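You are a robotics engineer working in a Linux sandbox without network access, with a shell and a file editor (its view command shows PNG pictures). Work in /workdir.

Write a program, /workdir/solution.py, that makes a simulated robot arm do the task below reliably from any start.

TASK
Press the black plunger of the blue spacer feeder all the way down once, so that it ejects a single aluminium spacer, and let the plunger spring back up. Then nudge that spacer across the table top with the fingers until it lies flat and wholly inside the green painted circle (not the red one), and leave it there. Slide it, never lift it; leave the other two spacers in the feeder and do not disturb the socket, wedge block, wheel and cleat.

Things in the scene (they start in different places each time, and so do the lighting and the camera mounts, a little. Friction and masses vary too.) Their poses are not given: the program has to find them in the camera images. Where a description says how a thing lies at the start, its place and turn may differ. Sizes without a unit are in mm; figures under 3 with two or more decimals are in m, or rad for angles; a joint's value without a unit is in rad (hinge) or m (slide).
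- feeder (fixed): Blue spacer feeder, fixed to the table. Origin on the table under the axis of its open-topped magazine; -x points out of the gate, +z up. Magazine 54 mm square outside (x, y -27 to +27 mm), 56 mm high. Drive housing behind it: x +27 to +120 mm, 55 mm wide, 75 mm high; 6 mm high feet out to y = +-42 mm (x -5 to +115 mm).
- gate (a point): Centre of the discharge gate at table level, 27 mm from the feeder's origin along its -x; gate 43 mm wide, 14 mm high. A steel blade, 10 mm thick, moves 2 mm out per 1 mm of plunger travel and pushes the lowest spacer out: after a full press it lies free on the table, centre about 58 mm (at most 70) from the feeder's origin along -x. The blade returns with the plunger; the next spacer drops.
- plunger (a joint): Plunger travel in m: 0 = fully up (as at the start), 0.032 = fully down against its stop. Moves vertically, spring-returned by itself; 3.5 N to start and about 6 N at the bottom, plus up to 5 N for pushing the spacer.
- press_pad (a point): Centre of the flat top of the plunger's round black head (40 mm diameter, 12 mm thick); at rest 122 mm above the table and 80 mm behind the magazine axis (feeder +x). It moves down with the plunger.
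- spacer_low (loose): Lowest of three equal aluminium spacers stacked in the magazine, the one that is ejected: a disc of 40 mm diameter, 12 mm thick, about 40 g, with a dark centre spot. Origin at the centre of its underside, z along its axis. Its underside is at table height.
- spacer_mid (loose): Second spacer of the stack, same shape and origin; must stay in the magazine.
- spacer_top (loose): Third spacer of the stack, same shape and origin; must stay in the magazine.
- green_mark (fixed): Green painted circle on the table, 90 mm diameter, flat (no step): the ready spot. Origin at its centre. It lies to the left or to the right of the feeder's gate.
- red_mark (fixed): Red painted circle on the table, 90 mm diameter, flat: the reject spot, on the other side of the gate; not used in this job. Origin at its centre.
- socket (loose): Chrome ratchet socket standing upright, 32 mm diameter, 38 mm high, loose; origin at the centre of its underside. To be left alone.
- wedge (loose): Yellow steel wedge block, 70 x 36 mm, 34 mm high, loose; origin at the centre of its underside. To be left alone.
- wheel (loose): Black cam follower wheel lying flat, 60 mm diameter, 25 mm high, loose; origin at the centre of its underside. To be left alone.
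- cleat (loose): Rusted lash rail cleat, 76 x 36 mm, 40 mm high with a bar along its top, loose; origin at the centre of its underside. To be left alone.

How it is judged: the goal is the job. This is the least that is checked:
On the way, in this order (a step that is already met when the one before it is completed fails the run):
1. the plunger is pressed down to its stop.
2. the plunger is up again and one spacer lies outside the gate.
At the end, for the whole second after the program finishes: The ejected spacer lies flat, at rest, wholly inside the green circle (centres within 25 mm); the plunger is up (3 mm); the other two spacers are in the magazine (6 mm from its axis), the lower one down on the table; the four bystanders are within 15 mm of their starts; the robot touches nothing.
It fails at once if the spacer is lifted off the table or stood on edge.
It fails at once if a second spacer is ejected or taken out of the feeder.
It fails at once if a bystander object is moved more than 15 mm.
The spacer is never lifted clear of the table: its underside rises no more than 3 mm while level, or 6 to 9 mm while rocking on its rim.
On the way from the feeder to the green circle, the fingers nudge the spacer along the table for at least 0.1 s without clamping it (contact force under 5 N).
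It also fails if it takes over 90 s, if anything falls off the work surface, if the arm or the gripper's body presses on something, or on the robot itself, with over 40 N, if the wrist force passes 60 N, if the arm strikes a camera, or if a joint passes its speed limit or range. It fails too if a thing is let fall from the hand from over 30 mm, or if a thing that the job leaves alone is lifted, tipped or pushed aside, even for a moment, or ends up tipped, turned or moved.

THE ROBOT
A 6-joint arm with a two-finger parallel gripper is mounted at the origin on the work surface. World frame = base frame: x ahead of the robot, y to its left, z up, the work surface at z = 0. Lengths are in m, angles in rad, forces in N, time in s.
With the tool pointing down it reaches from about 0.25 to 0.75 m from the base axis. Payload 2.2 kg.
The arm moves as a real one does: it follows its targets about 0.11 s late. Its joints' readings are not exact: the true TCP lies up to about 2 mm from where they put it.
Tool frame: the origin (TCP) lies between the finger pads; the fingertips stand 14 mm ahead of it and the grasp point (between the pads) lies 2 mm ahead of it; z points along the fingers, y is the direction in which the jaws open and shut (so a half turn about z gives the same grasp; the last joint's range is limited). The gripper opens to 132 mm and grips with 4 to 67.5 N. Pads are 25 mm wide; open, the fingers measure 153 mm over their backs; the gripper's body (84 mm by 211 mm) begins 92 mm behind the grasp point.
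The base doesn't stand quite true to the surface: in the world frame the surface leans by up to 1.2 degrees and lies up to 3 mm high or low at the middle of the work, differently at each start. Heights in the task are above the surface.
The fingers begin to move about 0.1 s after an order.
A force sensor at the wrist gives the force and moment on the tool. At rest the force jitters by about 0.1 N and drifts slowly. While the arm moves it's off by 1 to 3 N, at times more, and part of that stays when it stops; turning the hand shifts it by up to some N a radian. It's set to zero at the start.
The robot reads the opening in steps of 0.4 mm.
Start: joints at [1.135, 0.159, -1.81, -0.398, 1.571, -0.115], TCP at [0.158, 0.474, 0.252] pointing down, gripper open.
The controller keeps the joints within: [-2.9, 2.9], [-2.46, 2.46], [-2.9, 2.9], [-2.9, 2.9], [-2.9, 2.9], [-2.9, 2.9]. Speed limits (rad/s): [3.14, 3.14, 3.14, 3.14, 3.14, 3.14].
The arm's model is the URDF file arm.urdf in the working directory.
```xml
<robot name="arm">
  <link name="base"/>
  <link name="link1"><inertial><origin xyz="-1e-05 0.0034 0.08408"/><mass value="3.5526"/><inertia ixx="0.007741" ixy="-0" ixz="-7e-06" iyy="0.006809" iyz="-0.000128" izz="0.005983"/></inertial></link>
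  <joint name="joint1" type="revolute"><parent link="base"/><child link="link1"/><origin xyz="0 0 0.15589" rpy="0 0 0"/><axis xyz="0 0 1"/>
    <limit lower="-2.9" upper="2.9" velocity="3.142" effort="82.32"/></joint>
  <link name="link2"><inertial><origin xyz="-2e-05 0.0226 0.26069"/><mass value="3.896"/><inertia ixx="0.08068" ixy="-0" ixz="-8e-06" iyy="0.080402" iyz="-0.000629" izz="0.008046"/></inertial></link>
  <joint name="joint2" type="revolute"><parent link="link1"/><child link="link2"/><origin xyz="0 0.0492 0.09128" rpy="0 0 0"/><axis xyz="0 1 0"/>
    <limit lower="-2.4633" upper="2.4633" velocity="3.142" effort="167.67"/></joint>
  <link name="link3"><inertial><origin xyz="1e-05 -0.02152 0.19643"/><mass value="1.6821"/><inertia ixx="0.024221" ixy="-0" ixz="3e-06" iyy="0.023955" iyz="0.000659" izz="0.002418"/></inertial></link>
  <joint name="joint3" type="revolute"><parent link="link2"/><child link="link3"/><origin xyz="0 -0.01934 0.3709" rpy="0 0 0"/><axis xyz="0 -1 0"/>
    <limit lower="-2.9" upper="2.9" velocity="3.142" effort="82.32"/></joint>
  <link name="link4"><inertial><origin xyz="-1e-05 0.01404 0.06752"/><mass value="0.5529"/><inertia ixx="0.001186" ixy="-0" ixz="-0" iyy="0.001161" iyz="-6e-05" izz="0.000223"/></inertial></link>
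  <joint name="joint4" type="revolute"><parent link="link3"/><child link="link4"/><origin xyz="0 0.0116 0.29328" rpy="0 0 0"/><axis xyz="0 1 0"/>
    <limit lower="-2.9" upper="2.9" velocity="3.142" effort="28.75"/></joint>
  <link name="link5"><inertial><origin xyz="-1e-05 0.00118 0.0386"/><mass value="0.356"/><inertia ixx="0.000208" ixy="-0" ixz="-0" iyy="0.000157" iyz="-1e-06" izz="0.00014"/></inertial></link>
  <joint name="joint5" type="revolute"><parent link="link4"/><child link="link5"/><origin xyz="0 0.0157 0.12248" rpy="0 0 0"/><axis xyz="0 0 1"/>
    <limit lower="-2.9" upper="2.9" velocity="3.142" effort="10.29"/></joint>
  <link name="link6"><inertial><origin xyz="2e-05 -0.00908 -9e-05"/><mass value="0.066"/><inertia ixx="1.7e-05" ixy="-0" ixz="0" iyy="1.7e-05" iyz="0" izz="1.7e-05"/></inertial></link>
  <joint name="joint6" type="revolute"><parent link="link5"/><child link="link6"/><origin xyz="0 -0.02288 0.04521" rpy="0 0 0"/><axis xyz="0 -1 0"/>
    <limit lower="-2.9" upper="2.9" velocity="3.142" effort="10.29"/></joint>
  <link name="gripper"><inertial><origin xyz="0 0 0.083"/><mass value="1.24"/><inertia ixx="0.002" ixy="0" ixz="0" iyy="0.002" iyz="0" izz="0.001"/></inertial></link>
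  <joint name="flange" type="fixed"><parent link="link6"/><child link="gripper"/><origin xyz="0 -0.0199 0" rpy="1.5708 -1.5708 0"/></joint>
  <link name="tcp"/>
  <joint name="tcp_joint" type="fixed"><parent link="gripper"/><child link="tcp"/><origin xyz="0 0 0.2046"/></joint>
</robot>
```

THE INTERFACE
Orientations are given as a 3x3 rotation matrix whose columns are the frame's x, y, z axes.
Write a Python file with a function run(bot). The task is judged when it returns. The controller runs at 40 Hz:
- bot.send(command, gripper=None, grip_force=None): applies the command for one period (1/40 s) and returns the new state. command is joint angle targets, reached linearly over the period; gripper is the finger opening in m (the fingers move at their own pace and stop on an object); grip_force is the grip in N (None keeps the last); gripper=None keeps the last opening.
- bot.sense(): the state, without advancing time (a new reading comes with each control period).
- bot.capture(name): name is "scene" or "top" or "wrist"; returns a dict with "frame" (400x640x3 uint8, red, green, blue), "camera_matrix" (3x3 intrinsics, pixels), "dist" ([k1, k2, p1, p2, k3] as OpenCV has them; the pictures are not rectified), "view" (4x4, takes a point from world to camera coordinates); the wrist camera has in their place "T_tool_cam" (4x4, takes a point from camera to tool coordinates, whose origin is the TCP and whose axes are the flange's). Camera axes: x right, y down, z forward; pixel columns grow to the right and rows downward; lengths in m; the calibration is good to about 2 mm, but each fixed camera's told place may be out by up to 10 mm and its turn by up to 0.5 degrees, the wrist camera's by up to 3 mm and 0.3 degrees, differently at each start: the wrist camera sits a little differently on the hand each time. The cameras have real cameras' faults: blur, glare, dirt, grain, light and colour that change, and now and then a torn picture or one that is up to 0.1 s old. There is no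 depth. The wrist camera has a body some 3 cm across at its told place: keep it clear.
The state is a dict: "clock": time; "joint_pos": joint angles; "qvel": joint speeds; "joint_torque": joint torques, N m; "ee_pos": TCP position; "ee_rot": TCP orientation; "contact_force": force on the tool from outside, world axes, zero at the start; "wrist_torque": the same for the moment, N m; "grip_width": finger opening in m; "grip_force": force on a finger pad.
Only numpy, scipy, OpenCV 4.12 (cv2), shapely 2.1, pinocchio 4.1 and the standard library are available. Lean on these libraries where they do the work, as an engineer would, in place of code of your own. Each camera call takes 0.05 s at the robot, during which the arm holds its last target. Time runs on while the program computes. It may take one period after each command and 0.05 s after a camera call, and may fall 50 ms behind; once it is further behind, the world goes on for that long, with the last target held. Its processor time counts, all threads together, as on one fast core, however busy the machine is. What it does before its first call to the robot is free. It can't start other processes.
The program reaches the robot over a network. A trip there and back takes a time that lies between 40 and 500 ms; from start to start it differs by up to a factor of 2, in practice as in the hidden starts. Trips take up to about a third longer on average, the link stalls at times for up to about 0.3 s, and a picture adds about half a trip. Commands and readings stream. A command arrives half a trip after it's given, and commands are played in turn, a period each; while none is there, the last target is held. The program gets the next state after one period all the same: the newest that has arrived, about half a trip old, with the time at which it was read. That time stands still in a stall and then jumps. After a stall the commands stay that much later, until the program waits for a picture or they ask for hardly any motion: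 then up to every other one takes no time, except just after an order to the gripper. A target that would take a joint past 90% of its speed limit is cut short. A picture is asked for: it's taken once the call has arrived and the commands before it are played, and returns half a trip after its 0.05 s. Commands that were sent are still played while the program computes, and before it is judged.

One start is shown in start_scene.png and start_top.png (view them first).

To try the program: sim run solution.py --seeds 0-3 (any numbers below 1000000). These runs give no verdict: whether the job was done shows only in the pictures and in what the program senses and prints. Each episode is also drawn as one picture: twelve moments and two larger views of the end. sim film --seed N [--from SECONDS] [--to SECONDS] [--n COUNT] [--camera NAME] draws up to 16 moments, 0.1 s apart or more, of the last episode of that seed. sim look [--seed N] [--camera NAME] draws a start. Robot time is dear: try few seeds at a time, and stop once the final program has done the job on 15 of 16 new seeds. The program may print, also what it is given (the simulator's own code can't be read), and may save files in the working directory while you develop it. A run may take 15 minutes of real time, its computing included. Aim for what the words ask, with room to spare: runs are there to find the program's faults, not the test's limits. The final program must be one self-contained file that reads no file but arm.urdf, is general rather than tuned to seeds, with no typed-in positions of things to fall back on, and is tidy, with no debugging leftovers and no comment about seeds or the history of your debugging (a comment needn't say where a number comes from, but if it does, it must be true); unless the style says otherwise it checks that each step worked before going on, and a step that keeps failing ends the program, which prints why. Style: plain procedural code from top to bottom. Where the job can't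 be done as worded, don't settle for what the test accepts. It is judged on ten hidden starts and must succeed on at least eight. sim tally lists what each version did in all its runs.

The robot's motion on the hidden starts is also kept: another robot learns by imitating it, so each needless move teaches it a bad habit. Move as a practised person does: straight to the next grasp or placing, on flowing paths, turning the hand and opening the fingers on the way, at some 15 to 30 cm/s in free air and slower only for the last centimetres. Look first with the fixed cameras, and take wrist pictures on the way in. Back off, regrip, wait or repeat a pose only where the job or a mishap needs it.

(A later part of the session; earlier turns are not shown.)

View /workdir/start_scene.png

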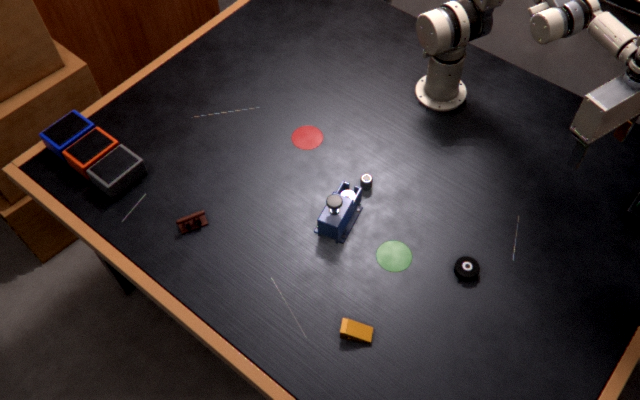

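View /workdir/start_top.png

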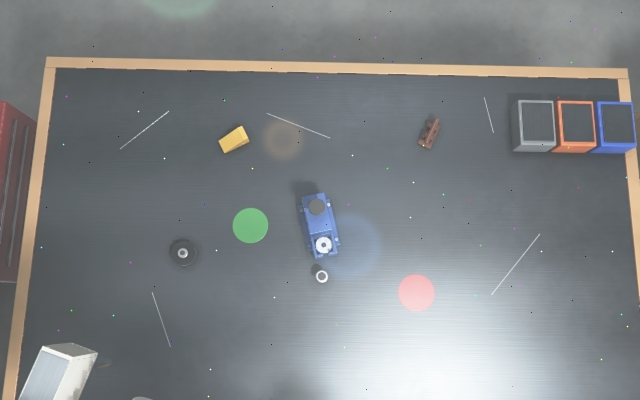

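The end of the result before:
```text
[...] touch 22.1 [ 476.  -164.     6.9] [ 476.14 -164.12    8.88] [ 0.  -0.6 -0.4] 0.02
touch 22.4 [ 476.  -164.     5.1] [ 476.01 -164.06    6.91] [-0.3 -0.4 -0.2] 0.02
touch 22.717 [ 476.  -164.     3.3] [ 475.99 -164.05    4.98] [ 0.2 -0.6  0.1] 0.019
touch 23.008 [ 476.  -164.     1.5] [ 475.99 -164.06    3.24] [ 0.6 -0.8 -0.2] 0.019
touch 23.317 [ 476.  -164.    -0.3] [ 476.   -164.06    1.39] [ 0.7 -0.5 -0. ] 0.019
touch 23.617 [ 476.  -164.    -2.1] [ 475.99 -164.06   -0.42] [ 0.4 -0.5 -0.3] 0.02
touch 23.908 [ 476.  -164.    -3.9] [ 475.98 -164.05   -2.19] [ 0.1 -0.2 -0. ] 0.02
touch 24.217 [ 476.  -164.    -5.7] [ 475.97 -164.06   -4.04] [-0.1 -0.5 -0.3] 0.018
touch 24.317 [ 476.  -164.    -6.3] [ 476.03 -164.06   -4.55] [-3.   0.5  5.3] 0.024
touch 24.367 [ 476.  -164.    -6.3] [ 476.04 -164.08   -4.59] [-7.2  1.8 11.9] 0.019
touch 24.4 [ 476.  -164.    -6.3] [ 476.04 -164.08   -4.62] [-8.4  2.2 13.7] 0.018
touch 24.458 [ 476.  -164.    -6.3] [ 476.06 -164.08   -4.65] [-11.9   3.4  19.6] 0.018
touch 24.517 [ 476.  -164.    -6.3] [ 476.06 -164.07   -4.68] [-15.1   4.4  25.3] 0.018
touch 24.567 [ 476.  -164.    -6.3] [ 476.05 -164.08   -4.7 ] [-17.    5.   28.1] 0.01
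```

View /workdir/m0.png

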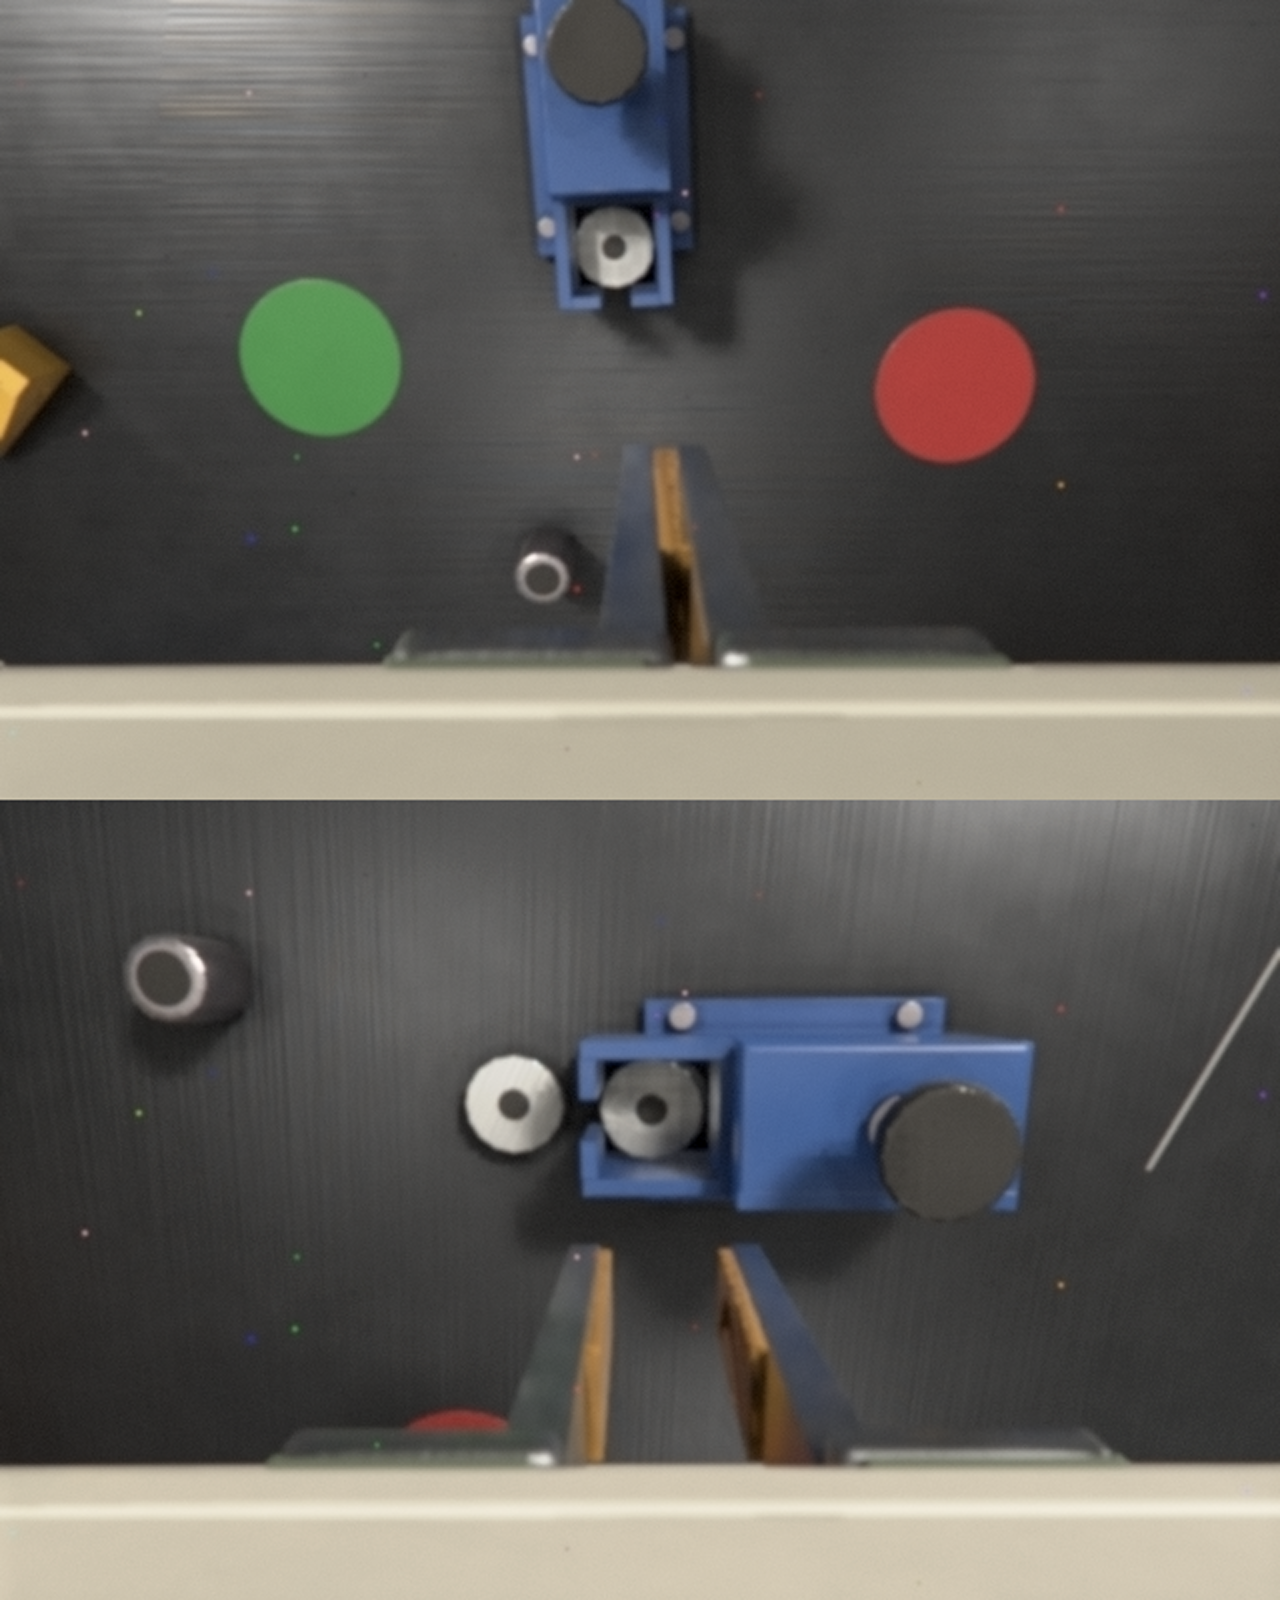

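```bash
cd /workdir; cat > solution.py <<'E'
"""Eject one spacer from the feeder and nudge it into the green circle.

The fixed cameras find things roughly. Wrist pictures taken on the way in, and the height at which
the plunger meets its stop, then fix the table's lean, the cameras' errors and the places of things.
The spacer is pushed in the notch between the slightly opened fingers, which keeps it centred.

Lengths are in m and angles in rad. Places of things are in the table frame: the world frame, leaned
and raised to lie in the table top. A hand pose is (x, y, z, yaw) of the point between the
fingertips, with the fingers pointing down and the tool's x axis along yaw.
"""
import cv2
import numpy as np
import pinocchio as pin
from scipy.linalg import block_diag
from scipy.ndimage import gaussian_filter1d
from scipy.optimize import least_squares
from scipy.sparse import csr_matrix
from scipy.sparse.csgraph import dijkstra

cv2.setNumThreads(1)

# The robot.
MODEL = pin.buildModelFromUrdf("arm.urdf")
DATA = MODEL.createData()
TCP = MODEL.getFrameId("tcp")
PERIOD = 1 / 40
TIP_AHEAD = 0.014
FINGER_WIDTH, FINGER_THICKNESS, FINGER_LENGTH = 0.025, 0.0105, 0.104
BODY_HALF = np.array([0.042, 0.1055])
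WRIST_RANGE = 2.75

# The things. Feeder blocks are (x from, x to, half width) in the feeder's frame.
FEEDER_BLOCKS = [(-0.027, 0.120, 0.0275), (-0.005, 0.115, 0.042)]
HEAD_X, HEAD_TOP, HEAD_RADIUS, HEAD_THICKNESS, STROKE = 0.080, 0.122, 0.020, 0.012, 0.032
SPACER_RADIUS, SPACER_HEIGHT, SPOT_RADIUS, EJECTED_X = 0.020, 0.012, 0.006, -0.058
MARK_RADIUS = 0.045
BYSTANDER_RADIUS = {"socket": 0.016, "wheel": 0.030, "wedge or cleat": 0.048}

# The moves.
FREE_SPEED, PUSH_SPEED, TOUCH_SPEED, TURN_SPEED, ACCELERATION = 0.30, 0.14, 0.04, 1.8, 0.7
SURVEY_HEIGHT, CLEAR_HEIGHT, PUSH_HEIGHT = 0.26, 0.14, 0.005
NOTCH = 0.028
PUSH_OFFSET = np.sqrt(SPACER_RADIUS ** 2 - NOTCH ** 2 / 4) + FINGER_WIDTH / 2
RUN_UP = 0.011
STOP_FORCE, BUMP_FORCE = 13.0, 20.0
GOAL_TOLERANCE = 0.015
TRIES = 3

# The square searched for things, as (centre, half side): the arm's reach ahead of it.
WORK_AREA = (np.array([0.50, 0.0]), np.array([0.32, 0.48]))

# How round things look from above: colour, height, rings as (from, to, weight), half side of the
# template, and the size of a search cell.
LOOKS = {
    "green": ("green", 0.0, [(0, MARK_RADIUS, 1)], 0.058, 0.004),
    "red": ("red", 0.0, [(0, MARK_RADIUS, 1)], 0.058, 0.004),
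    "housing": ("blue", 0.04, [(0, 0.05, 1)], 0.084, 0.002),
    "head": ("blue", HEAD_TOP, [(0, HEAD_RADIUS, -1)], 0.024, 0.002),
    "sunk head": ("blue", HEAD_TOP - STROKE, [(0, HEAD_RADIUS, -1)], 0.024, 0.002),
    "stack": ("grey", 3 * SPACER_HEIGHT, [(SPOT_RADIUS, SPACER_RADIUS, 1)], 0.022, 0.002),
    "spacer": ("grey", SPACER_HEIGHT, [(SPOT_RADIUS, SPACER_RADIUS, 1)], 0.022, 0.002),
    "socket": ("grey", 0.038, [(0.0105, 0.016, 1)], 0.020, 0.002),
    "wheel": ("grey", 0.025, [(0.004, 0.011, 2), (0.011, 0.030, -1)], 0.036, 0.002),
    "wedge or cleat": ("warm", 0.02, [(0, 0.026, 1)], 0.052, 0.004),
}

# Rims that are traced to a fraction of a pixel: radius, height of the side wall, the sign of the
# colour step going outward, and the doubt in pixels about the rim's size, centre and shape.
RIMS = {
    "green": (MARK_RADIUS, 0.0, -1, (0.15, 0.4, 0.08)),
    "red": (MARK_RADIUS, 0.0, -1, (0.15, 0.4, 0.08)),
    "head": (HEAD_RADIUS, HEAD_THICKNESS, 1, (0.5, 0.6, 0.5)),
    "stack": (SPACER_RADIUS, 0.0, -1, (0.5, 0.6, 0.5)),
}

# What is fitted, and how far each figure is expected to stray. The table has a height and two
# leans, each camera a shift and a turn away from its told place.
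SPREAD = {
    "table": [0.002, 0.01, 0.01],
    "top": [0.005] * 3 + [0.004] * 3,
    "scene": [0.005] * 3 + [0.004] * 3,
    "wrist": [0.002] * 3 + [0.0025] * 3,
    "feeder": [0.05, 0.05, 0.5],
    "green": [0.05, 0.05],
    "red": [0.05, 0.05],
}
ERRORS = ("table", "top", "scene", "wrist")


# ---------------------------------------------------------------- geometry

def heading(yaw):
    return np.stack([np.cos(yaw), np.sin(yaw)], axis=-1)


def wrap(angle):
    return (angle + np.pi) % (2 * np.pi) - np.pi


def transform(pose, points):
    return np.asarray(points) @ pose[:3, :3].T + pose[:3, 3]


def offset(xy, yaw, ahead, left=0.0):
    return xy + ahead * heading(yaw) + left * heading(yaw + np.pi / 2)


def on_feeder(scene, x, y=0.0):
    return offset(scene["feeder"][:2], scene["feeder"][2], x, y)


def place_of(scene, name):
    if name in ("head", "stack"):
        return on_feeder(scene, HEAD_X if name == "head" else 0.0)
    return scene[name]


def table_pose(scene):
    height, roll, pitch = scene["table"]
    turn = pin.rpy.rpyToMatrix(roll, pitch, 0.0)
    middle = np.append(WORK_AREA[0], 0.0)
    return pin.SE3(turn, middle - turn @ middle + [0.0, 0.0, height]).homogeneous


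def camera_pose(view, scene):
    """The corrected pose of a picture's camera in the table frame."""
    correction = pin.exp6(scene[view["camera"]]).homogeneous
    return np.linalg.inv(table_pose(scene)) @ view["told"] @ correction


def project(matrix, pose, points):
    pixels = transform(np.linalg.inv(pose), points) @ matrix.T
    return (pixels[..., :2] / pixels[..., 2:]).astype(np.float32)


# ---------------------------------------------------------------- seeing

def take_picture(bot, camera):
    """An undistorted picture, its camera's told pose, and a mask of what the hand leaves in sight."""
    shot = bot.capture(camera)
    matrix = np.array(shot["camera_matrix"])
    rgb = cv2.undistort(cv2.medianBlur(shot["frame"], 3), matrix, np.array(shot["dist"]))
    in_sight = np.zeros(rgb.shape[:2], np.uint8)
    in_sight[3:-3, 3:-3] = 1
    if camera == "wrist":
        state = bot.sense()
        mount = np.array(shot["T_tool_cam"])
        told = pin.SE3(np.array(state["ee_rot"]), np.array(state["ee_pos"])).homogeneous @ mount
        inner, outer = state["grip_width"] / 2 - 0.003, state["grip_width"] / 2 + FINGER_THICKNESS + 0.003
        root, front = TIP_AHEAD - FINGER_LENGTH, FINGER_WIDTH / 2 + 0.003
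        parts = [((-front, front), (side * inner, side * outer), (root, TIP_AHEAD)) for side in (-1, 1)]
        parts.append(((-BODY_HALF[0], 0.021), (-BODY_HALF[1], BODY_HALF[1]), (root - 0.02, root)))
        for xs, ys, zs in parts:
            corners = project(matrix, mount, [(x, y, z) for x in xs for y in ys for z in zs])
            cv2.fillConvexPoly(in_sight, cv2.convexHull(corners.astype(np.int32)), 0)
    else:
        told = np.linalg.inv(shot["view"])
    return {"camera": camera, "matrix": matrix, "told": told, "rgb": rgb.astype(np.float32), "in_sight": in_sight}


def colour_level(rgb, colour):
    red, green, blue = cv2.split(rgb)
    if colour == "green":
        return green - np.maximum(red, blue)
    if colour == "red":
        return red - np.maximum(green, blue)
    if colour == "blue":
        return blue - red
    if colour == "warm":
        return red - blue
    return (red + green + blue) / 3


def match_map(view, scene, name, centre, reach):
    """How well the picture matches a thing's look, for each cell of the table within reach of centre."""
    colour, height, rings, half_side, cell = LOOKS[name]
    margin = round(half_side / cell)
    steps = np.arange(-margin, margin + 1) * cell
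    radius = np.hypot(*np.meshgrid(steps, steps))
    template = sum(weight * np.clip(np.minimum(high - radius, radius - low if low else cell) / cell + 0.5, 0, 1)
                   for low, high, weight in rings)
    template = ((template - template.mean()) / (template.std() * template.size)).astype(np.float32)

    half = np.round(np.broadcast_to(reach, 2) / cell).astype(int) + margin
    x0, y0 = centre - half * cell
    cells_to_table = np.array([[cell, 0, x0], [0, cell, y0], [0, 0, height], [0, 0, 1]])
    warp = view["matrix"] @ (np.linalg.inv(camera_pose(view, scene)) @ cells_to_table)[:3]
    size, flags = tuple(2 * half + 1), cv2.INTER_LINEAR | cv2.WARP_INVERSE_MAP
    rgb = cv2.warpPerspective(view["rgb"], warp, size, flags=flags, borderMode=cv2.BORDER_REPLICATE)
    in_sight = cv2.warpPerspective(view["in_sight"], warp, size, flags=flags)

    if colour == "grey":
        level, noise = colour_level(rgb, "grey"), 8.0
    else:
        level, noise = colour_level(rgb, colour) / (colour_level(rgb, "grey") + 40), 0.02
    variance = cv2.blur(level * level, template.shape) - cv2.blur(level, template.shape) ** 2
    match = cv2.filter2D(level, -1, template) / np.sqrt(np.maximum(variance, 0) + noise ** 2)
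    return (np.maximum(match, 0) * in_sight)[margin:-margin, margin:-margin]


def find(views, scene, name, centre, reach, avoid=(), least=0.5):
    """The place where the pictures best match a thing, away from the avoided discs, or None."""
    cell = LOOKS[name][4]
    maps = np.array([match_map(view, scene, name, centre, reach) for view in views])
    xs, ys = (centre[axis] + (np.arange(n) - n // 2) * cell for axis, n in enumerate(maps.shape[:0:-1]))
    votes = (maps ** 2).sum(axis=0)
    for xy, radius in avoid:
        votes[(xs - xy[0]) ** 2 + (ys[:, None] - xy[1]) ** 2 < radius ** 2] = 0
    row, column = np.unravel_index(votes.argmax(), votes.shape)
    if votes[row, column] == 0 or maps[:, row, column].max() < least:
        return None
    rows, columns = slice(max(row - 1, 0), row + 2), slice(max(column - 1, 0), column + 2)
    weights = votes[rows, columns] - votes[rows, columns].min() + 1e-9
    return np.array([weights.sum(axis=0) @ xs[columns], weights.sum(axis=1) @ ys[rows]]) / weights.sum()


def find_feeder(view, scene, centre, reach):
    """The feeder pose at which the stack, the housing and the head together match best, and how well."""
    cell = LOOKS["stack"][4]
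    span, margin = 2 * round(reach / cell) + 1, round(HEAD_X / cell)
    parts = [(match_map(view, scene, name, centre, (span // 2 + margin) * cell), x)
             for name, x in (("stack", 0.0), ("housing", 0.05), ("head", HEAD_X))]
    best_match, best_pose = -1.0, None
    for yaw in np.arange(-np.pi, np.pi, np.pi / 60):
        total = 0
        for part, x in parts:
            column, row = margin + np.round(x * heading(yaw) / cell).astype(int)
            total = total + part[row:row + span, column:column + span]
        _, match, _, where = cv2.minMaxLoc(total)
        if match > best_match:
            best_match, best_pose = match, np.append(centre + (np.array(where) - span // 2) * cell, yaw)
    return best_pose, best_match / len(parts)


def trace_rim(view, scene, name, guess, reach):
    """Rays through points of a round thing's outline, with their weights, or None if it isn't clear."""
    centre = find([view], scene, name, guess, reach, least=0.35)
    if centre is None:
        return None
    colour, height = LOOKS[name][:2]
    radius, wall, step_sign, (size_doubt, centre_doubt, shape_doubt) = RIMS[name]
    pose = camera_pose(view, scene)
    pixel = transform(np.linalg.inv(pose), [*centre, height])[2] / view["matrix"][0, 0]
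    angles = np.linspace(0, 2 * np.pi, 60, endpoint=False)
    outward = heading(angles)
    heights = height - wall * (outward @ (pose[:2, 3] - centre) > radius)

    # Along each spoke, take the steepest step of the colour.
    shifts = np.arange(-1, 1, 0.02) * min(5.0, 0.45 * radius / pixel)
    spokes = centre + outward[:, None] * (radius + shifts * pixel)[:, None]
    spokes = np.dstack([spokes, np.broadcast_to(heights[:, None], spokes.shape[:2])])
    pixels = project(view["matrix"], pose, spokes)
    profiles = colour_level(cv2.remap(view["rgb"], pixels, None, cv2.INTER_LINEAR), colour)
    slopes = step_sign * gaussian_filter1d(profiles, 1 / (shifts[1] - shifts[0]), order=1, mode="nearest")
    steepest, strength = slopes.argmax(axis=1), slopes.max(axis=1)
    usable = cv2.remap(view["in_sight"], pixels, None, cv2.INTER_NEAREST).all(axis=1)
    usable &= strength > 0.35 * np.percentile(strength, 80)

    # Keep the points that agree on one circle.
    waves = np.column_stack([np.ones_like(angles), outward, heading(2 * angles)])
    keep = usable
    for tolerance in (2.5, 1.5, 1.0, 0.8):
        circle = np.linalg.lstsq(waves[keep, :3], shifts[steepest][keep], rcond=None)[0]
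        misfit = shifts[steepest] - waves[:, :3] @ circle
        keep = usable & (np.abs(misfit) < tolerance)
    if keep.mean() < 0.45:
        return None
    common = waves[keep] * [size_doubt, centre_doubt, centre_doubt, shape_doubt, shape_doubt]
    covariance = common @ common.T + (0.15 ** 2 + 2 * misfit[keep].var()) * np.eye(keep.sum())
    return {"view": view, "name": name, "heights": heights[keep],
            "rays": transform(np.linalg.inv(pose), spokes[keep, steepest[keep]]),
            "weights": np.linalg.inv(np.linalg.cholesky(covariance)) / pixel}


def trace_rims(view, scene, with_stack):
    """The outlines of the painted circles and the feeder's round parts that a picture shows."""
    rims = [trace_rim(view, scene, name, scene[name], 0.032) for name in ("green", "red") if name in scene]
    if with_stack:
        feeder, match = find_feeder(view, scene, scene["feeder"][:2], 0.036)
        if match > 0.45:
            rims.append(trace_rim(view, scene, "stack", feeder[:2], 0.004))
            rims.append(trace_rim(view, scene, "head", offset(feeder[:2], feeder[2], HEAD_X), 0.006))
    else:
        rims.append(trace_rim(view, scene, "head", place_of(scene, "head"), 0.010))
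    return [rim for rim in rims if rim is not None]


def fit_scene(scene, rims, stop_point=None):
    """Fit the scene to the outlines and to the felt plunger stop; returns the outlines that agree."""
    names = [name for name in SPREAD if name in scene]
    splits = np.cumsum([len(SPREAD[name]) for name in names])[:-1]
    spread = np.concatenate([SPREAD[name] for name in names])
    expected = np.concatenate([0 * scene[name] if name in ERRORS else scene[name] for name in names])

    def unpack(strays):
        return dict(zip(names, np.split(expected + strays * spread, splits)))

    def rim_misfits(trial):
        views = {id(rim["view"]): rim["view"] for rim in rims}
        poses = {key: camera_pose(view, trial) for key, view in views.items()}
        misfits = []
        for rim in rims:
            pose = poses[id(rim["view"])]
            rays = rim["rays"] @ pose[:3, :3].T
            points = pose[:2, 3] + rays[:, :2] * ((rim["heights"] - pose[2, 3]) / rays[:, 2])[:, None]
            distances = np.hypot(*(points - place_of(trial, rim["name"])).T)
            misfits.append(rim["weights"] @ (distances - RIMS[rim["name"]][0]))
        return misfits

    def residuals(strays):
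        trial = unpack(strays)
        parts = [strays] + rim_misfits(trial)
        if stop_point is not None:
            height = transform(np.linalg.inv(table_pose(trial)), stop_point)[2]
            parts.append([(height - (HEAD_TOP - STROKE)) / 0.0003])
        return np.concatenate(parts)

    rims = list(rims)
    while rims:
        fitted = unpack(least_squares(residuals, np.zeros_like(spread), method="lm", ftol=1e-2).x)
        excess = [misfit @ misfit - len(misfit) for misfit in rim_misfits(fitted)]
        if max(excess) < 25:
            scene.update(fitted)
            break
        rims.pop(int(np.argmax(excess)))
    return rims


def feeder_discs(scene):
    return [(on_feeder(scene, x), 0.036) for x in (0.0, 0.04, 0.08, 0.11)]


def find_bystanders(views, scene):
    """The bystanders that the pictures show, as (name, place)."""
    taken = feeder_discs(scene)
    marks = [(scene[name], MARK_RADIUS + 0.012) for name in ("green", "red") if name in scene]
    found = []
    for name in ("wheel", "socket", "wedge or cleat", "wedge or cleat"):
        avoid = taken + marks if name == "wedge or cleat" else taken
        xy = find(views, scene, name, *WORK_AREA, avoid=avoid, least=0.4)
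        if xy is not None:
            found.append((name, xy))
            taken = taken + [(xy, BYSTANDER_RADIUS[name] + 0.012)]
    return found


# ---------------------------------------------------------------- planning the push

def room_map(scene, bystanders):
    """Distance from the feeder and the bystanders, for each millimetre square of the work area."""
    corner = WORK_AREA[0] - WORK_AREA[1]
    free = np.ones(np.round(2000 * WORK_AREA[1][::-1]).astype(int), np.uint8)
    for x0, x1, half in FEEDER_BLOCKS:
        outline = [on_feeder(scene, x, y) for x, y in ((x0, -half), (x1, -half), (x1, half), (x0, half))]
        cv2.fillConvexPoly(free, np.round(1000 * (outline - corner)).astype(np.int32), 0)
    for name, xy in bystanders:
        cv2.circle(free, np.round(1000 * (xy - corner)).astype(int), round(1000 * BYSTANDER_RADIUS[name]), 0, -1)
    return cv2.distanceTransform(free, cv2.DIST_L2, cv2.DIST_MASK_PRECISE) / 1000


def room_at(room, xy):
    cells = (1000 * (xy - (WORK_AREA[0] - WORK_AREA[1]))).astype(np.float32)
    return cv2.remap(room, cells, None, cv2.INTER_LINEAR)


def hand_room(scene, room, spacer, yaw, back=0.0):
    """Least gap round the fingers, and between gripper body and plunger head, when pushing along yaw."""
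    tip = offset(spacer, yaw, -PUSH_OFFSET - back)
    side = NOTCH / 2 + FINGER_THICKNESS
    outline = [(x * FINGER_WIDTH / 2, y * side) for x in (-1, 0, 1) for y in (-1, 1)]
    outline += [(-FINGER_WIDTH / 2, y * NOTCH / 2) for y in (-1, 1)]
    fingers = np.min([room_at(room, offset(tip, yaw, x, y)) for x, y in outline], axis=0)
    to_head = place_of(scene, "head") - tip
    ahead, left = (np.abs((to_head * heading(angle)).sum(axis=-1)) for angle in (yaw, yaw + np.pi / 2))
    body = np.hypot(np.maximum(ahead - BODY_HALF[0], 0), np.maximum(left - BODY_HALF[1], 0)) - HEAD_RADIUS
    return np.minimum(fingers, body)


def plan_push(scene, bystanders, spacer):
    """A smooth path of (x, y, push direction) for the spacer to the green circle, or None.

    It is the cheapest path on a grid of places and directions. The notch can turn about the spacer
    and can carry it one direction step to either side of straight ahead; tight gaps cost extra.
    """
    room = room_map(scene, bystanders)
    line = scene["green"] - spacer
    count = max(round(np.linalg.norm(line) / 0.006), 1)
    cell, bearing = np.linalg.norm(line) / count, np.arctan2(line[1], line[0])
    border = 22
    along, across = np.mgrid[-border:count + border + 1, -border:border + 1]
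    places = offset(spacer, bearing, cell * along[..., None], cell * across[..., None])
    moves = [(i, j) for i in range(-2, 3) for j in range(-2, 3) if np.gcd(i, j) == 1]
    moves = np.array(sorted(moves, key=lambda move: np.arctan2(move[1], move[0])))
    yaws = bearing + np.arctan2(moves[:, 1], moves[:, 0])

    def tightness(gap, least):
        return np.where(gap < least, np.inf, (np.maximum(0.018 - gap, 0) / 0.007) ** 3)

    spacer_gap = room_at(room, places) - SPACER_RADIUS
    spacer_cost = tightness(spacer_gap, min(0.003, spacer_gap[border, border] - 0.0005))
    cost = 1 + spacer_cost + np.array([tightness(hand_room(scene, room, places, yaw), 0.003) for yaw in yaws])
    cost[:, [0, 1, -2, -1]] = cost[:, :, [0, 1, -2, -1]] = np.inf

    nodes = np.arange(cost.size).reshape(cost.shape)
    source = cost.size
    targets, weights = [], []
    for turn in (-1, 1):
        targets.append(np.roll(nodes, turn, axis=0))
        weights.append(np.full(cost.shape, 0.012))
    for slip in (-1, 0, 1):
        slipped = np.roll(moves, slip, axis=0)
        targets.append((nodes + (slipped @ [cost.shape[2], 1])[:, None, None]) % source)
        lengths = cell * np.hypot(*slipped.T) * (1 + 0.3 * abs(slip))
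        weights.append(np.broadcast_to(lengths[:, None, None], cost.shape))
    targets = np.stack(targets, axis=-1).reshape(source, -1)
    weights = np.stack(weights, axis=-1).reshape(source, -1) * (cost.reshape(-1, 1) + cost.ravel()[targets]) / 2

    # One more node leads to each direction at the start, priced by the room to lower the fingers there.
    landing = [hand_room(scene, room, spacer[None, None], yaw, RUN_UP).item() for yaw in yaws]
    weights = np.append(weights, 0.001 + 0.02 * tightness(np.array(landing), 0.003))
    rows = np.append(np.arange(source + 1) * targets.shape[1], len(weights))
    graph = csr_matrix((weights, np.append(targets, nodes[:, border, border]), rows), shape=(source + 1,) * 2)
    totals, previous = dijkstra(graph, indices=source, return_predecessors=True)
    ends = nodes[:, border + count, border]
    route = [ends[totals[ends].argmin()]]
    if not np.isfinite(totals[route[0]]):
        return None
    while previous[route[-1]] != source:
        route.append(previous[route[-1]])
    direction, i, j = np.unravel_index(route[::-1], cost.shape)
    path = np.column_stack([places[i, j], np.unwrap(yaws[direction])])

    # Smooth it millimetre by millimetre, keeping both ends in place.
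    travelled = np.append(0, np.cumsum(np.linalg.norm(np.diff(path, axis=0) * [1, 1, 0.02], axis=1)))
    path = resample(path, travelled, np.linspace(0, travelled[-1], round(1000 * travelled[-1]) + 2))
    padded = np.pad(path, ((40, 40), (0, 0)), mode="reflect", reflect_type="odd")
    return gaussian_filter1d(padded, 10, axis=0)[40:-40]


# ---------------------------------------------------------------- moving

def resample(rows, at, wanted):
    return np.column_stack([np.interp(wanted, at, column) for column in rows.T])


def fingertip(state):
    return np.array(state["ee_pos"]) + TIP_AHEAD * np.array(state["ee_rot"])[:, 2]


def waypoint(scene, xy, height, yaw, speed=FREE_SPEED):
    """A hand pose over a place on the table, in the world frame, followed by the speed allowed there."""
    return np.array([*transform(table_pose(scene), [*xy, height]), yaw, speed])


def step(bot, arm, pose, opening=None):
    """Send the hand to a pose for one period. arm keeps the last pose and joint targets."""
    turn = pin.rpy.rpyToMatrix(np.pi, 0.0, float(pose[3]))
    goal = pin.SE3(turn, pose[:3] + [0.0, 0.0, TIP_AHEAD])
    joints = arm["joints"]
    for _ in range(3):
        jacobian = pin.computeFrameJacobian(MODEL, DATA, joints, TCP)
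        pin.framesForwardKinematics(MODEL, DATA, joints)
        joints = joints + np.linalg.solve(jacobian, pin.log6(DATA.oMf[TCP].actInv(goal)).vector)
    arm.update(joints=joints, pose=np.array(pose[:4]))
    return bot.send(joints, gripper=opening, grip_force=10.0)


def curve(*controls):
    """Points along the Bezier curve with these control waypoints."""
    share = np.linspace(0, 1, 60)[:, None]
    points = list(controls)
    while len(points) > 1:
        points = [(1 - share) * a + share * b for a, b in zip(points, points[1:])]
    return points[0]


def here(arm, speed=FREE_SPEED):
    return np.append(arm["pose"], speed)


def glide(bot, arm, pieces, opening=None, force_limit=BUMP_FORCE):
    """Follow pieces of waypoints in one flowing move, from rest to rest. False if the hand bumps."""
    path = np.vstack([here(arm)] + pieces)
    scale = np.array([1, 1, 1, FREE_SPEED / TURN_SPEED])
    travelled = np.append(0, np.cumsum(np.linalg.norm(np.diff(path[:, :4], axis=0) * scale, axis=1) + 1e-9))
    marks, spacing = np.linspace(0, travelled[-1], round(1000 * travelled[-1]) + 3, retstep=True)
    path = resample(path, travelled, marks)
    bend = np.linalg.norm(gaussian_filter1d(np.gradient(path[:, :4] * scale, spacing, axis=0), 2, axis=0,
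                                            order=1, mode="nearest"), axis=1) / spacing
    squared = np.minimum(path[:, 4] ** 2, ACCELERATION / (bend + 1e-9))
    squared[[0, -1]] = 0
    ramp = 2 * ACCELERATION * marks
    squared = np.minimum(np.minimum.accumulate(squared - ramp) + ramp,
                         np.minimum.accumulate((squared + ramp)[::-1])[::-1] - ramp)
    speeds = np.sqrt(np.maximum(squared, 0))
    times = np.append(0, np.cumsum(2 * spacing / (speeds[1:] + speeds[:-1])))
    poses = resample(path[:, :4], times, np.arange(-PERIOD, times[-1] + 3 * PERIOD, PERIOD))
    for pose in gaussian_filter1d(poses, 1.2, axis=0, mode="nearest"):
        if np.linalg.norm(step(bot, arm, pose, opening)["contact_force"]) > force_limit:
            return False
    return True


def wrist_picture(bot, arm):
    """A wrist picture, taken as soon as the arm has caught up with its target."""
    for _ in range(40):
        state = step(bot, arm, arm["pose"])
        if np.abs(state["qvel"]).max() < 0.04 and np.linalg.norm(fingertip(state) - arm["pose"][:3]) < 0.002:
            break
    return take_picture(bot, "wrist")


def reachable_yaws(arm, places, yaws):
    """The hand's yaws for these directions, give or take half turns, that keep the wrist in range."""
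    azimuths = np.arctan2(places[:, 1], places[:, 0])
    options = [yaws + half_turns * np.pi for half_turns in range(-4, 5)]
    options = [option for option in options if np.abs(option - azimuths).max() < WRIST_RANGE]
    return min(options, key=lambda option: abs(option[0] - arm["pose"][3]), default=None)


def press_to_stop(bot, arm, lowest):
    """Sink until the stop is felt; returns the fingertips' place there, or None.

    The target leads the measured height by a bounded amount, so a slow link can't build up force.
    """
    pose = arm["pose"].copy()
    state = bot.sense()
    for tick in range(200):
        tip = fingertip(state)
        if state["contact_force"][2] > STOP_FORCE:
            return tip
        if tip[2] < lowest:
            return None
        lead = 0.0028 + 0.0003 * tick * PERIOD
        pose[2] = min(pose[2], max(pose[2] - 0.012 * PERIOD, tip[2] - lead))
        state = step(bot, arm, pose)
    return None


def push(bot, arm, scene, path):
    """Lower the fingers behind the spacer, push it along the path and rise to where it is in sight."""
    tips = offset(path[:, :2], path[:, 2], -PUSH_OFFSET)
    yaws = reachable_yaws(arm, tips, path[:, 2])
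    if yaws is None:
        return False
    landing, leaving = offset(tips[0], path[0, 2], -RUN_UP), offset(tips[-1], path[-1, 2], -0.007)
    lookout = offset(path[-1, :2], yaws[-1], -0.04)
    speeds = np.minimum(TOUCH_SPEED + 0.003 * np.maximum(np.arange(len(path)) - 4, 0), PUSH_SPEED)
    descent = curve(here(arm), waypoint(scene, landing, CLEAR_HEIGHT - 0.02, yaws[0]),
                    waypoint(scene, landing, 0.07, yaws[0]))
    seating = curve(waypoint(scene, landing, PUSH_HEIGHT + 0.010, yaws[0], 0.08),
                    waypoint(scene, landing, PUSH_HEIGHT, yaws[0], TOUCH_SPEED),
                    waypoint(scene, (landing + tips[0]) / 2, PUSH_HEIGHT, yaws[0], TOUCH_SPEED))
    slide = [waypoint(scene, xy, PUSH_HEIGHT, yaw, speed) for xy, yaw, speed in zip(tips, yaws, speeds)]
    if not glide(bot, arm, [descent, seating] + slide, NOTCH):
        return False
    release = curve(here(arm, 0.08), waypoint(scene, leaving, PUSH_HEIGHT, yaws[-1], 0.08),
                    waypoint(scene, leaving, 0.02, yaws[-1]))
    rise = curve(waypoint(scene, leaving, 0.08, yaws[-1]), waypoint(scene, leaving, CLEAR_HEIGHT, yaws[-1]),
                 waypoint(scene, lookout, CLEAR_HEIGHT, yaws[-1]))
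    return glide(bot, arm, [release, rise if np.linalg.norm(lookout - leaving) > 0.02 else rise[0]])


def give_up(bot, arm, reason):
    """Say why the job ends here, and lift the fingers clear of everything."""
    print("Stopped:", reason)
    if arm["pose"][2] < CLEAR_HEIGHT - 0.01:
        glide(bot, arm, [np.array([*arm["pose"][:2], CLEAR_HEIGHT, arm["pose"][3], 0.15])], force_limit=np.inf)


# ---------------------------------------------------------------- the job

def run(bot):
    state = bot.sense()
    start_yaw = np.arctan2(state["ee_rot"][1][0], state["ee_rot"][0][0])
    arm = {"joints": np.array(state["joint_pos"]), "pose": np.append(fingertip(state), start_yaw)}
    scene = {name: np.zeros(len(SPREAD[name])) for name in ERRORS}

    # Find the feeder and the circles roughly with the fixed cameras.
    for _ in range(TRIES):
        fixed_views = [take_picture(bot, "top"), take_picture(bot, "scene")]
        for name in ("green", "red"):
            xy = find(fixed_views, scene, name, *WORK_AREA, least=0.6)
            if xy is not None:
                scene[name] = xy
        housing = find(fixed_views, scene, "housing", *WORK_AREA, least=0.4)
        if housing is not None:
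            scene["feeder"], _ = max((find_feeder(view, scene, housing, 0.08) for view in fixed_views),
                                     key=lambda result: result[1])
        if "feeder" in scene and "green" in scene:
            break
    if "feeder" not in scene:
        return give_up(bot, arm, "the fixed cameras do not show the feeder.")

    # On the way to the plunger, pass where the wrist camera has the feeder and both circles in sight.
    middle = on_feeder(scene, HEAD_X / 2)
    yaw = np.arctan2(middle[1], middle[0])
    sideways = [0.0] + [(scene[name] - middle) @ heading(yaw + np.pi / 2) for name in ("green", "red") if name in scene]
    survey = offset(middle, yaw, -0.07, (min(sideways) + max(sideways)) / 2)
    if not glide(bot, arm, [waypoint(scene, survey, SURVEY_HEIGHT, yaw)], opening=0.0):
        return give_up(bot, arm, "the hand bumped into something on the way to the feeder.")
    fixed_rims = [rim for view in fixed_views for rim in trace_rims(view, scene, with_stack=True)]
    for _ in range(TRIES):
        view = wrist_picture(bot, arm)
        if "green" not in scene:
            xy = find([view], scene, "green", *WORK_AREA, least=0.6)
            if xy is None:
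                continue
            scene["green"] = xy
        rims = fit_scene(scene, fixed_rims + trace_rims(view, scene, with_stack=True))
        if {"head", "stack", "green"} <= {rim["name"] for rim in rims} and sum(rim["view"] is view for rim in rims) > 1:
            break
    else:
        return give_up(bot, arm, "the feeder and the green circle could not be measured.")

    # The feeder must not shove a bystander with the spacer.
    bystanders = find_bystanders(fixed_views + [view], scene)
    for name, xy in bystanders:
        overlap = SPACER_RADIUS + BYSTANDER_RADIUS[name] - np.linalg.norm(xy - on_feeder(scene, EJECTED_X))
        if overlap > 0.002:
            return give_up(bot, arm, f"the {name} stands in the gate's way; the spacer would shove it "
                                     f"about {1000 * overlap:.0f} mm.")

    # Press the plunger with the shut fingers, the hand already turned to the green circle's side.
    head, axis = place_of(scene, "head"), scene["feeder"][2]
    side = np.sign((scene["green"] - head) @ heading(axis + np.pi / 2)) or 1.0
    yaw = reachable_yaws(arm, head[None], np.array([axis + np.pi / 2]))[0]
    if abs(wrap(axis + side * np.pi / 2 - np.arctan2(head[1], head[0]))) < WRIST_RANGE:
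        yaw = wrap(axis + side * np.pi / 2)
    approach = curve(here(arm), waypoint(scene, head, HEAD_TOP + 0.07, yaw), waypoint(scene, head, HEAD_TOP + 0.02, yaw, 0.15))
    stroke = [waypoint(scene, head, HEAD_TOP + 0.003, yaw, 0.05), waypoint(scene, head, HEAD_TOP - STROKE + 0.003, yaw, 0.05)]
    if not glide(bot, arm, [approach] + stroke, force_limit=30.0):
        return give_up(bot, arm, "the plunger is blocked.")
    stop_point = press_to_stop(bot, arm, lowest=arm["pose"][2] - 0.012)
    if stop_point is None:
        return give_up(bot, arm, "the plunger's stop was not felt.")

    # Let the plunger rise, and pass where the wrist camera has it and the gate in sight.
    lookout = offset(on_feeder(scene, -0.015), yaw, -0.04)
    release = [waypoint(scene, head, HEAD_TOP - STROKE + 0.003, yaw, 0.12), waypoint(scene, head, HEAD_TOP + 0.003, yaw, 0.12)]
    away = curve(release[-1], waypoint(scene, head, CLEAR_HEIGHT + 0.005, yaw), waypoint(scene, lookout, CLEAR_HEIGHT, yaw))
    glide(bot, arm, release + [away], force_limit=np.inf)
    for _ in range(TRIES):
        view = wrist_picture(bot, arm)
        seen = fit_scene(scene, rims + trace_rims(view, scene, with_stack=False), stop_point)
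        up, down = (match_map(view, scene, name, place_of(scene, "head"), 0.004).max() for name in ("head", "sunk head"))
        spacer = find([view], scene, "spacer", on_feeder(scene, EJECTED_X - 0.005), 0.016)
        if up >= down and spacer is not None:
            rims = seen
            break
    else:
        return give_up(bot, arm, "the plunger stays down." if up < down else "no spacer lies outside the gate.")

    # Push the spacer into the green circle and look; push again only if it has not arrived.
    for _ in range(TRIES):
        for index, (name, xy) in enumerate(bystanders):
            closer = find([view], scene, name, xy, 0.008, least=0.55) if name == "socket" else None
            if closer is not None:
                bystanders[index] = (name, closer)
        path = plan_push(scene, bystanders, spacer)
        if path is None:
            return give_up(bot, arm, "there is no room to push the spacer past the feeder and the bystanders.")
        if not push(bot, arm, scene, path):
            return give_up(bot, arm, "the push was blocked.")

        avoid = feeder_discs(scene) + [(xy, BYSTANDER_RADIUS[name] + 0.01) for name, xy in bystanders]
        for _ in range(TRIES):
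            view = wrist_picture(bot, arm)
            spacer = find([view], scene, "spacer", scene["green"], MARK_RADIUS, avoid)
            if spacer is None:
                views = [view, take_picture(bot, "top"), take_picture(bot, "scene")]
                spacer = find(views, scene, "spacer", *WORK_AREA, avoid, least=0.6)
            if spacer is not None:
                break
        else:
            return give_up(bot, arm, "the spacer is not to be seen after the push.")
        miss = np.linalg.norm(spacer - scene["green"])
        if miss < GOAL_TOLERANCE:
            print(f"Done: the spacer lies {1000 * miss:.1f} mm from the centre of the green circle.")
            return None
    return give_up(bot, arm, f"the spacer is still {1000 * miss:.0f} mm from the centre of the green circle.")
E
cat > replay.py <<'E'
import pickle,sys,time,numpy as np,cv2
from solution import *
np.set_printoptions(precision=4,suppress=True,linewidth=150)
class B:
    def __init__(s,shots): s.shots=list(shots)
    def capture(s,n):
        i=[k for k,x in enumerate(s.shots) if x[0]==n][0]; _,c,s.st=s.shots.pop(i); return c
    def sense(s): return s.st
if __name__=='__main__':
    d=pickle.load(open('data/p1_1.pkl','rb')); bot=B(d['shots'])
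    t=[time.process_time()]
    def T(l): n=time.process_time(); print('   time',l,round(n-t[0],3)); t[0]=n
    scene = {name: np.zeros(len(SPREAD[name])) for name in ERRORS}
    fv=[take_picture(bot,'top'),take_picture(bot,'scene')];T('pic')
    for n in('green','red'): scene[n]=find(fv,scene,n,*WORK_AREA)
    T('marks');h=find(fv,scene,'housing',*WORK_AREA);T('housing')
    r=[find_feeder(v,scene,h,.08) for v in fv];print(r);scene['feeder']=r[0][0];T('feeder')
    fr=[rim for v in fv for rim in trace_rims(v,scene,True)];T('rims')
    w=take_picture(bot,'wrist'); rims=fr+trace_rims(w,scene,True);T('rims')
    print([(r['view']['camera'],r['name'],len(r['rays'])) for r in rims])
    rims=fit_scene(scene,rims);T('fit');print(len(rims),scene)
    def hs(): print('height err',[round(1000*transform(np.linalg.inv(table_pose(scene)),p)[2],2) for p in ([.636,.039,-.0002],[.492,.196,-.0019],[.476,-.164,-.0045])])
    hs(); by=find_bystanders(fv+[w],scene);print(by);T('by')
    w=take_picture(bot,'wrist'); n=trace_rims(w,scene,False);print([(r['name'],len(r['rays'])) for r in n])
    rims=fit_scene(scene,rims+n,np.array([.6363,.0393,.0898]));T('fit');print(len(rims),scene);hs()
    sp=find([w],scene,'spacer',on_feeder(scene,-.063),.016);print(sp,on_feeder(scene,-.058),find([w],scene,'socket',by[1][1],.008),[match_map(w, scene, name, place_of(scene, "head"), 0.004).max() for name in ("head", "sunk head")]);T('sp')
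    p=plan_push(scene,by,sp);T('plan');print(p[::15])
E
OMP_NUM_THREADS=1 OPENBLAS_NUM_THREADS=1 python3 replay.py
```

```text
   time pic 0.007
   time marks 0.02
   time housing 0.058
[(array([0.5623, 0.0278, 0.0524]), 0.6096378167470297), (array([0.6543, 0.0138, 2.3562]), 0.5646194616953532)]
   time feeder 0.034
   time rims 0.043
   time rims 0.025
[('top', 'green', 60), ('top', 'red', 60), ('top', 'stack', 60), ('top', 'head', 60), ('scene', 'green', 60), ('scene', 'red', 60), ('wrist', 'green', 60), ('wrist', 'red', 60), ('wrist', 'stack', 48), ('wrist', 'head', 36)]
   time fit 0.031
10 {'table': array([ 0.0005,  0.0011, -0.0073]), 'top': array([-0.0028,  0.0005,  0.0022, -0.0004, -0.003 ,  0.    ]), 'scene': array([ 0.0007, -0.0033,  0.0028,  0.0013,  0.0017,  0.0011]), 'wrist': array([ 0.0001, -0.0006, -0.0001, -0.0005,  0.001 , -0.0003]), 'green': array([0.493, 0.202]), 'red': array([ 0.4769, -0.1569]), 'feeder': array([0.557 , 0.0354, 0.0438])}
height err [np.float64(-1.74), np.float64(-2.57), np.float64(-4.64)]
[('wheel', array([0.7523, 0.2135])), ('socket', array([0.3773, 0.0765])), ('wedge or cleat', array([0.484 , 0.3642])), ('wedge or cleat', array([ 0.713 , -0.2636]))]
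   time by 0.121
[('head', 27)]
   time fit 0.044
11 {'table': array([-0.0008, -0.0001, -0.0044]), 'top': array([-0.0017,  0.0009,  0.0023, -0.0008, -0.0021, -0.0002]), 'scene': array([ 0.0001, -0.0035,  0.0028,  0.0018,  0.0013,  0.0013]), 'wrist': array([ 0.0019, -0.0004,  0.0007, -0.0008,  0.002 , -0.0002]), 'green': array([0.4923, 0.2   ]), 'red': array([ 0.4763, -0.1593]), 'feeder': array([0.5563, 0.0332, 0.0434])}
height err [np.float64(-0.04), np.float64(-1.1), np.float64(-3.66)]
[0.5012 0.0311] [0.4983 0.0307] [0.3794 0.0748] [np.float32(0.6466419), np.float32(0.48907596)]
   time sp 0.004
   time plan 0.054
[[0.5012 0.0311 1.1594]
 [0.5004 0.046  1.1594]
 [0.4996 0.0609 1.1594]
 [0.4988 0.0759 1.1594]
 [0.498  0.0908 1.1604]
 [0.4973 0.105  1.1969]
 [0.4967 0.1159 1.4002]
 [0.4961 0.127  1.5919]
 [0.4954 0.1413 1.6224]
 [0.4946 0.1562 1.6231]
 [0.4938 0.1712 1.6231]
 [0.493  0.1861 1.6231]]
```

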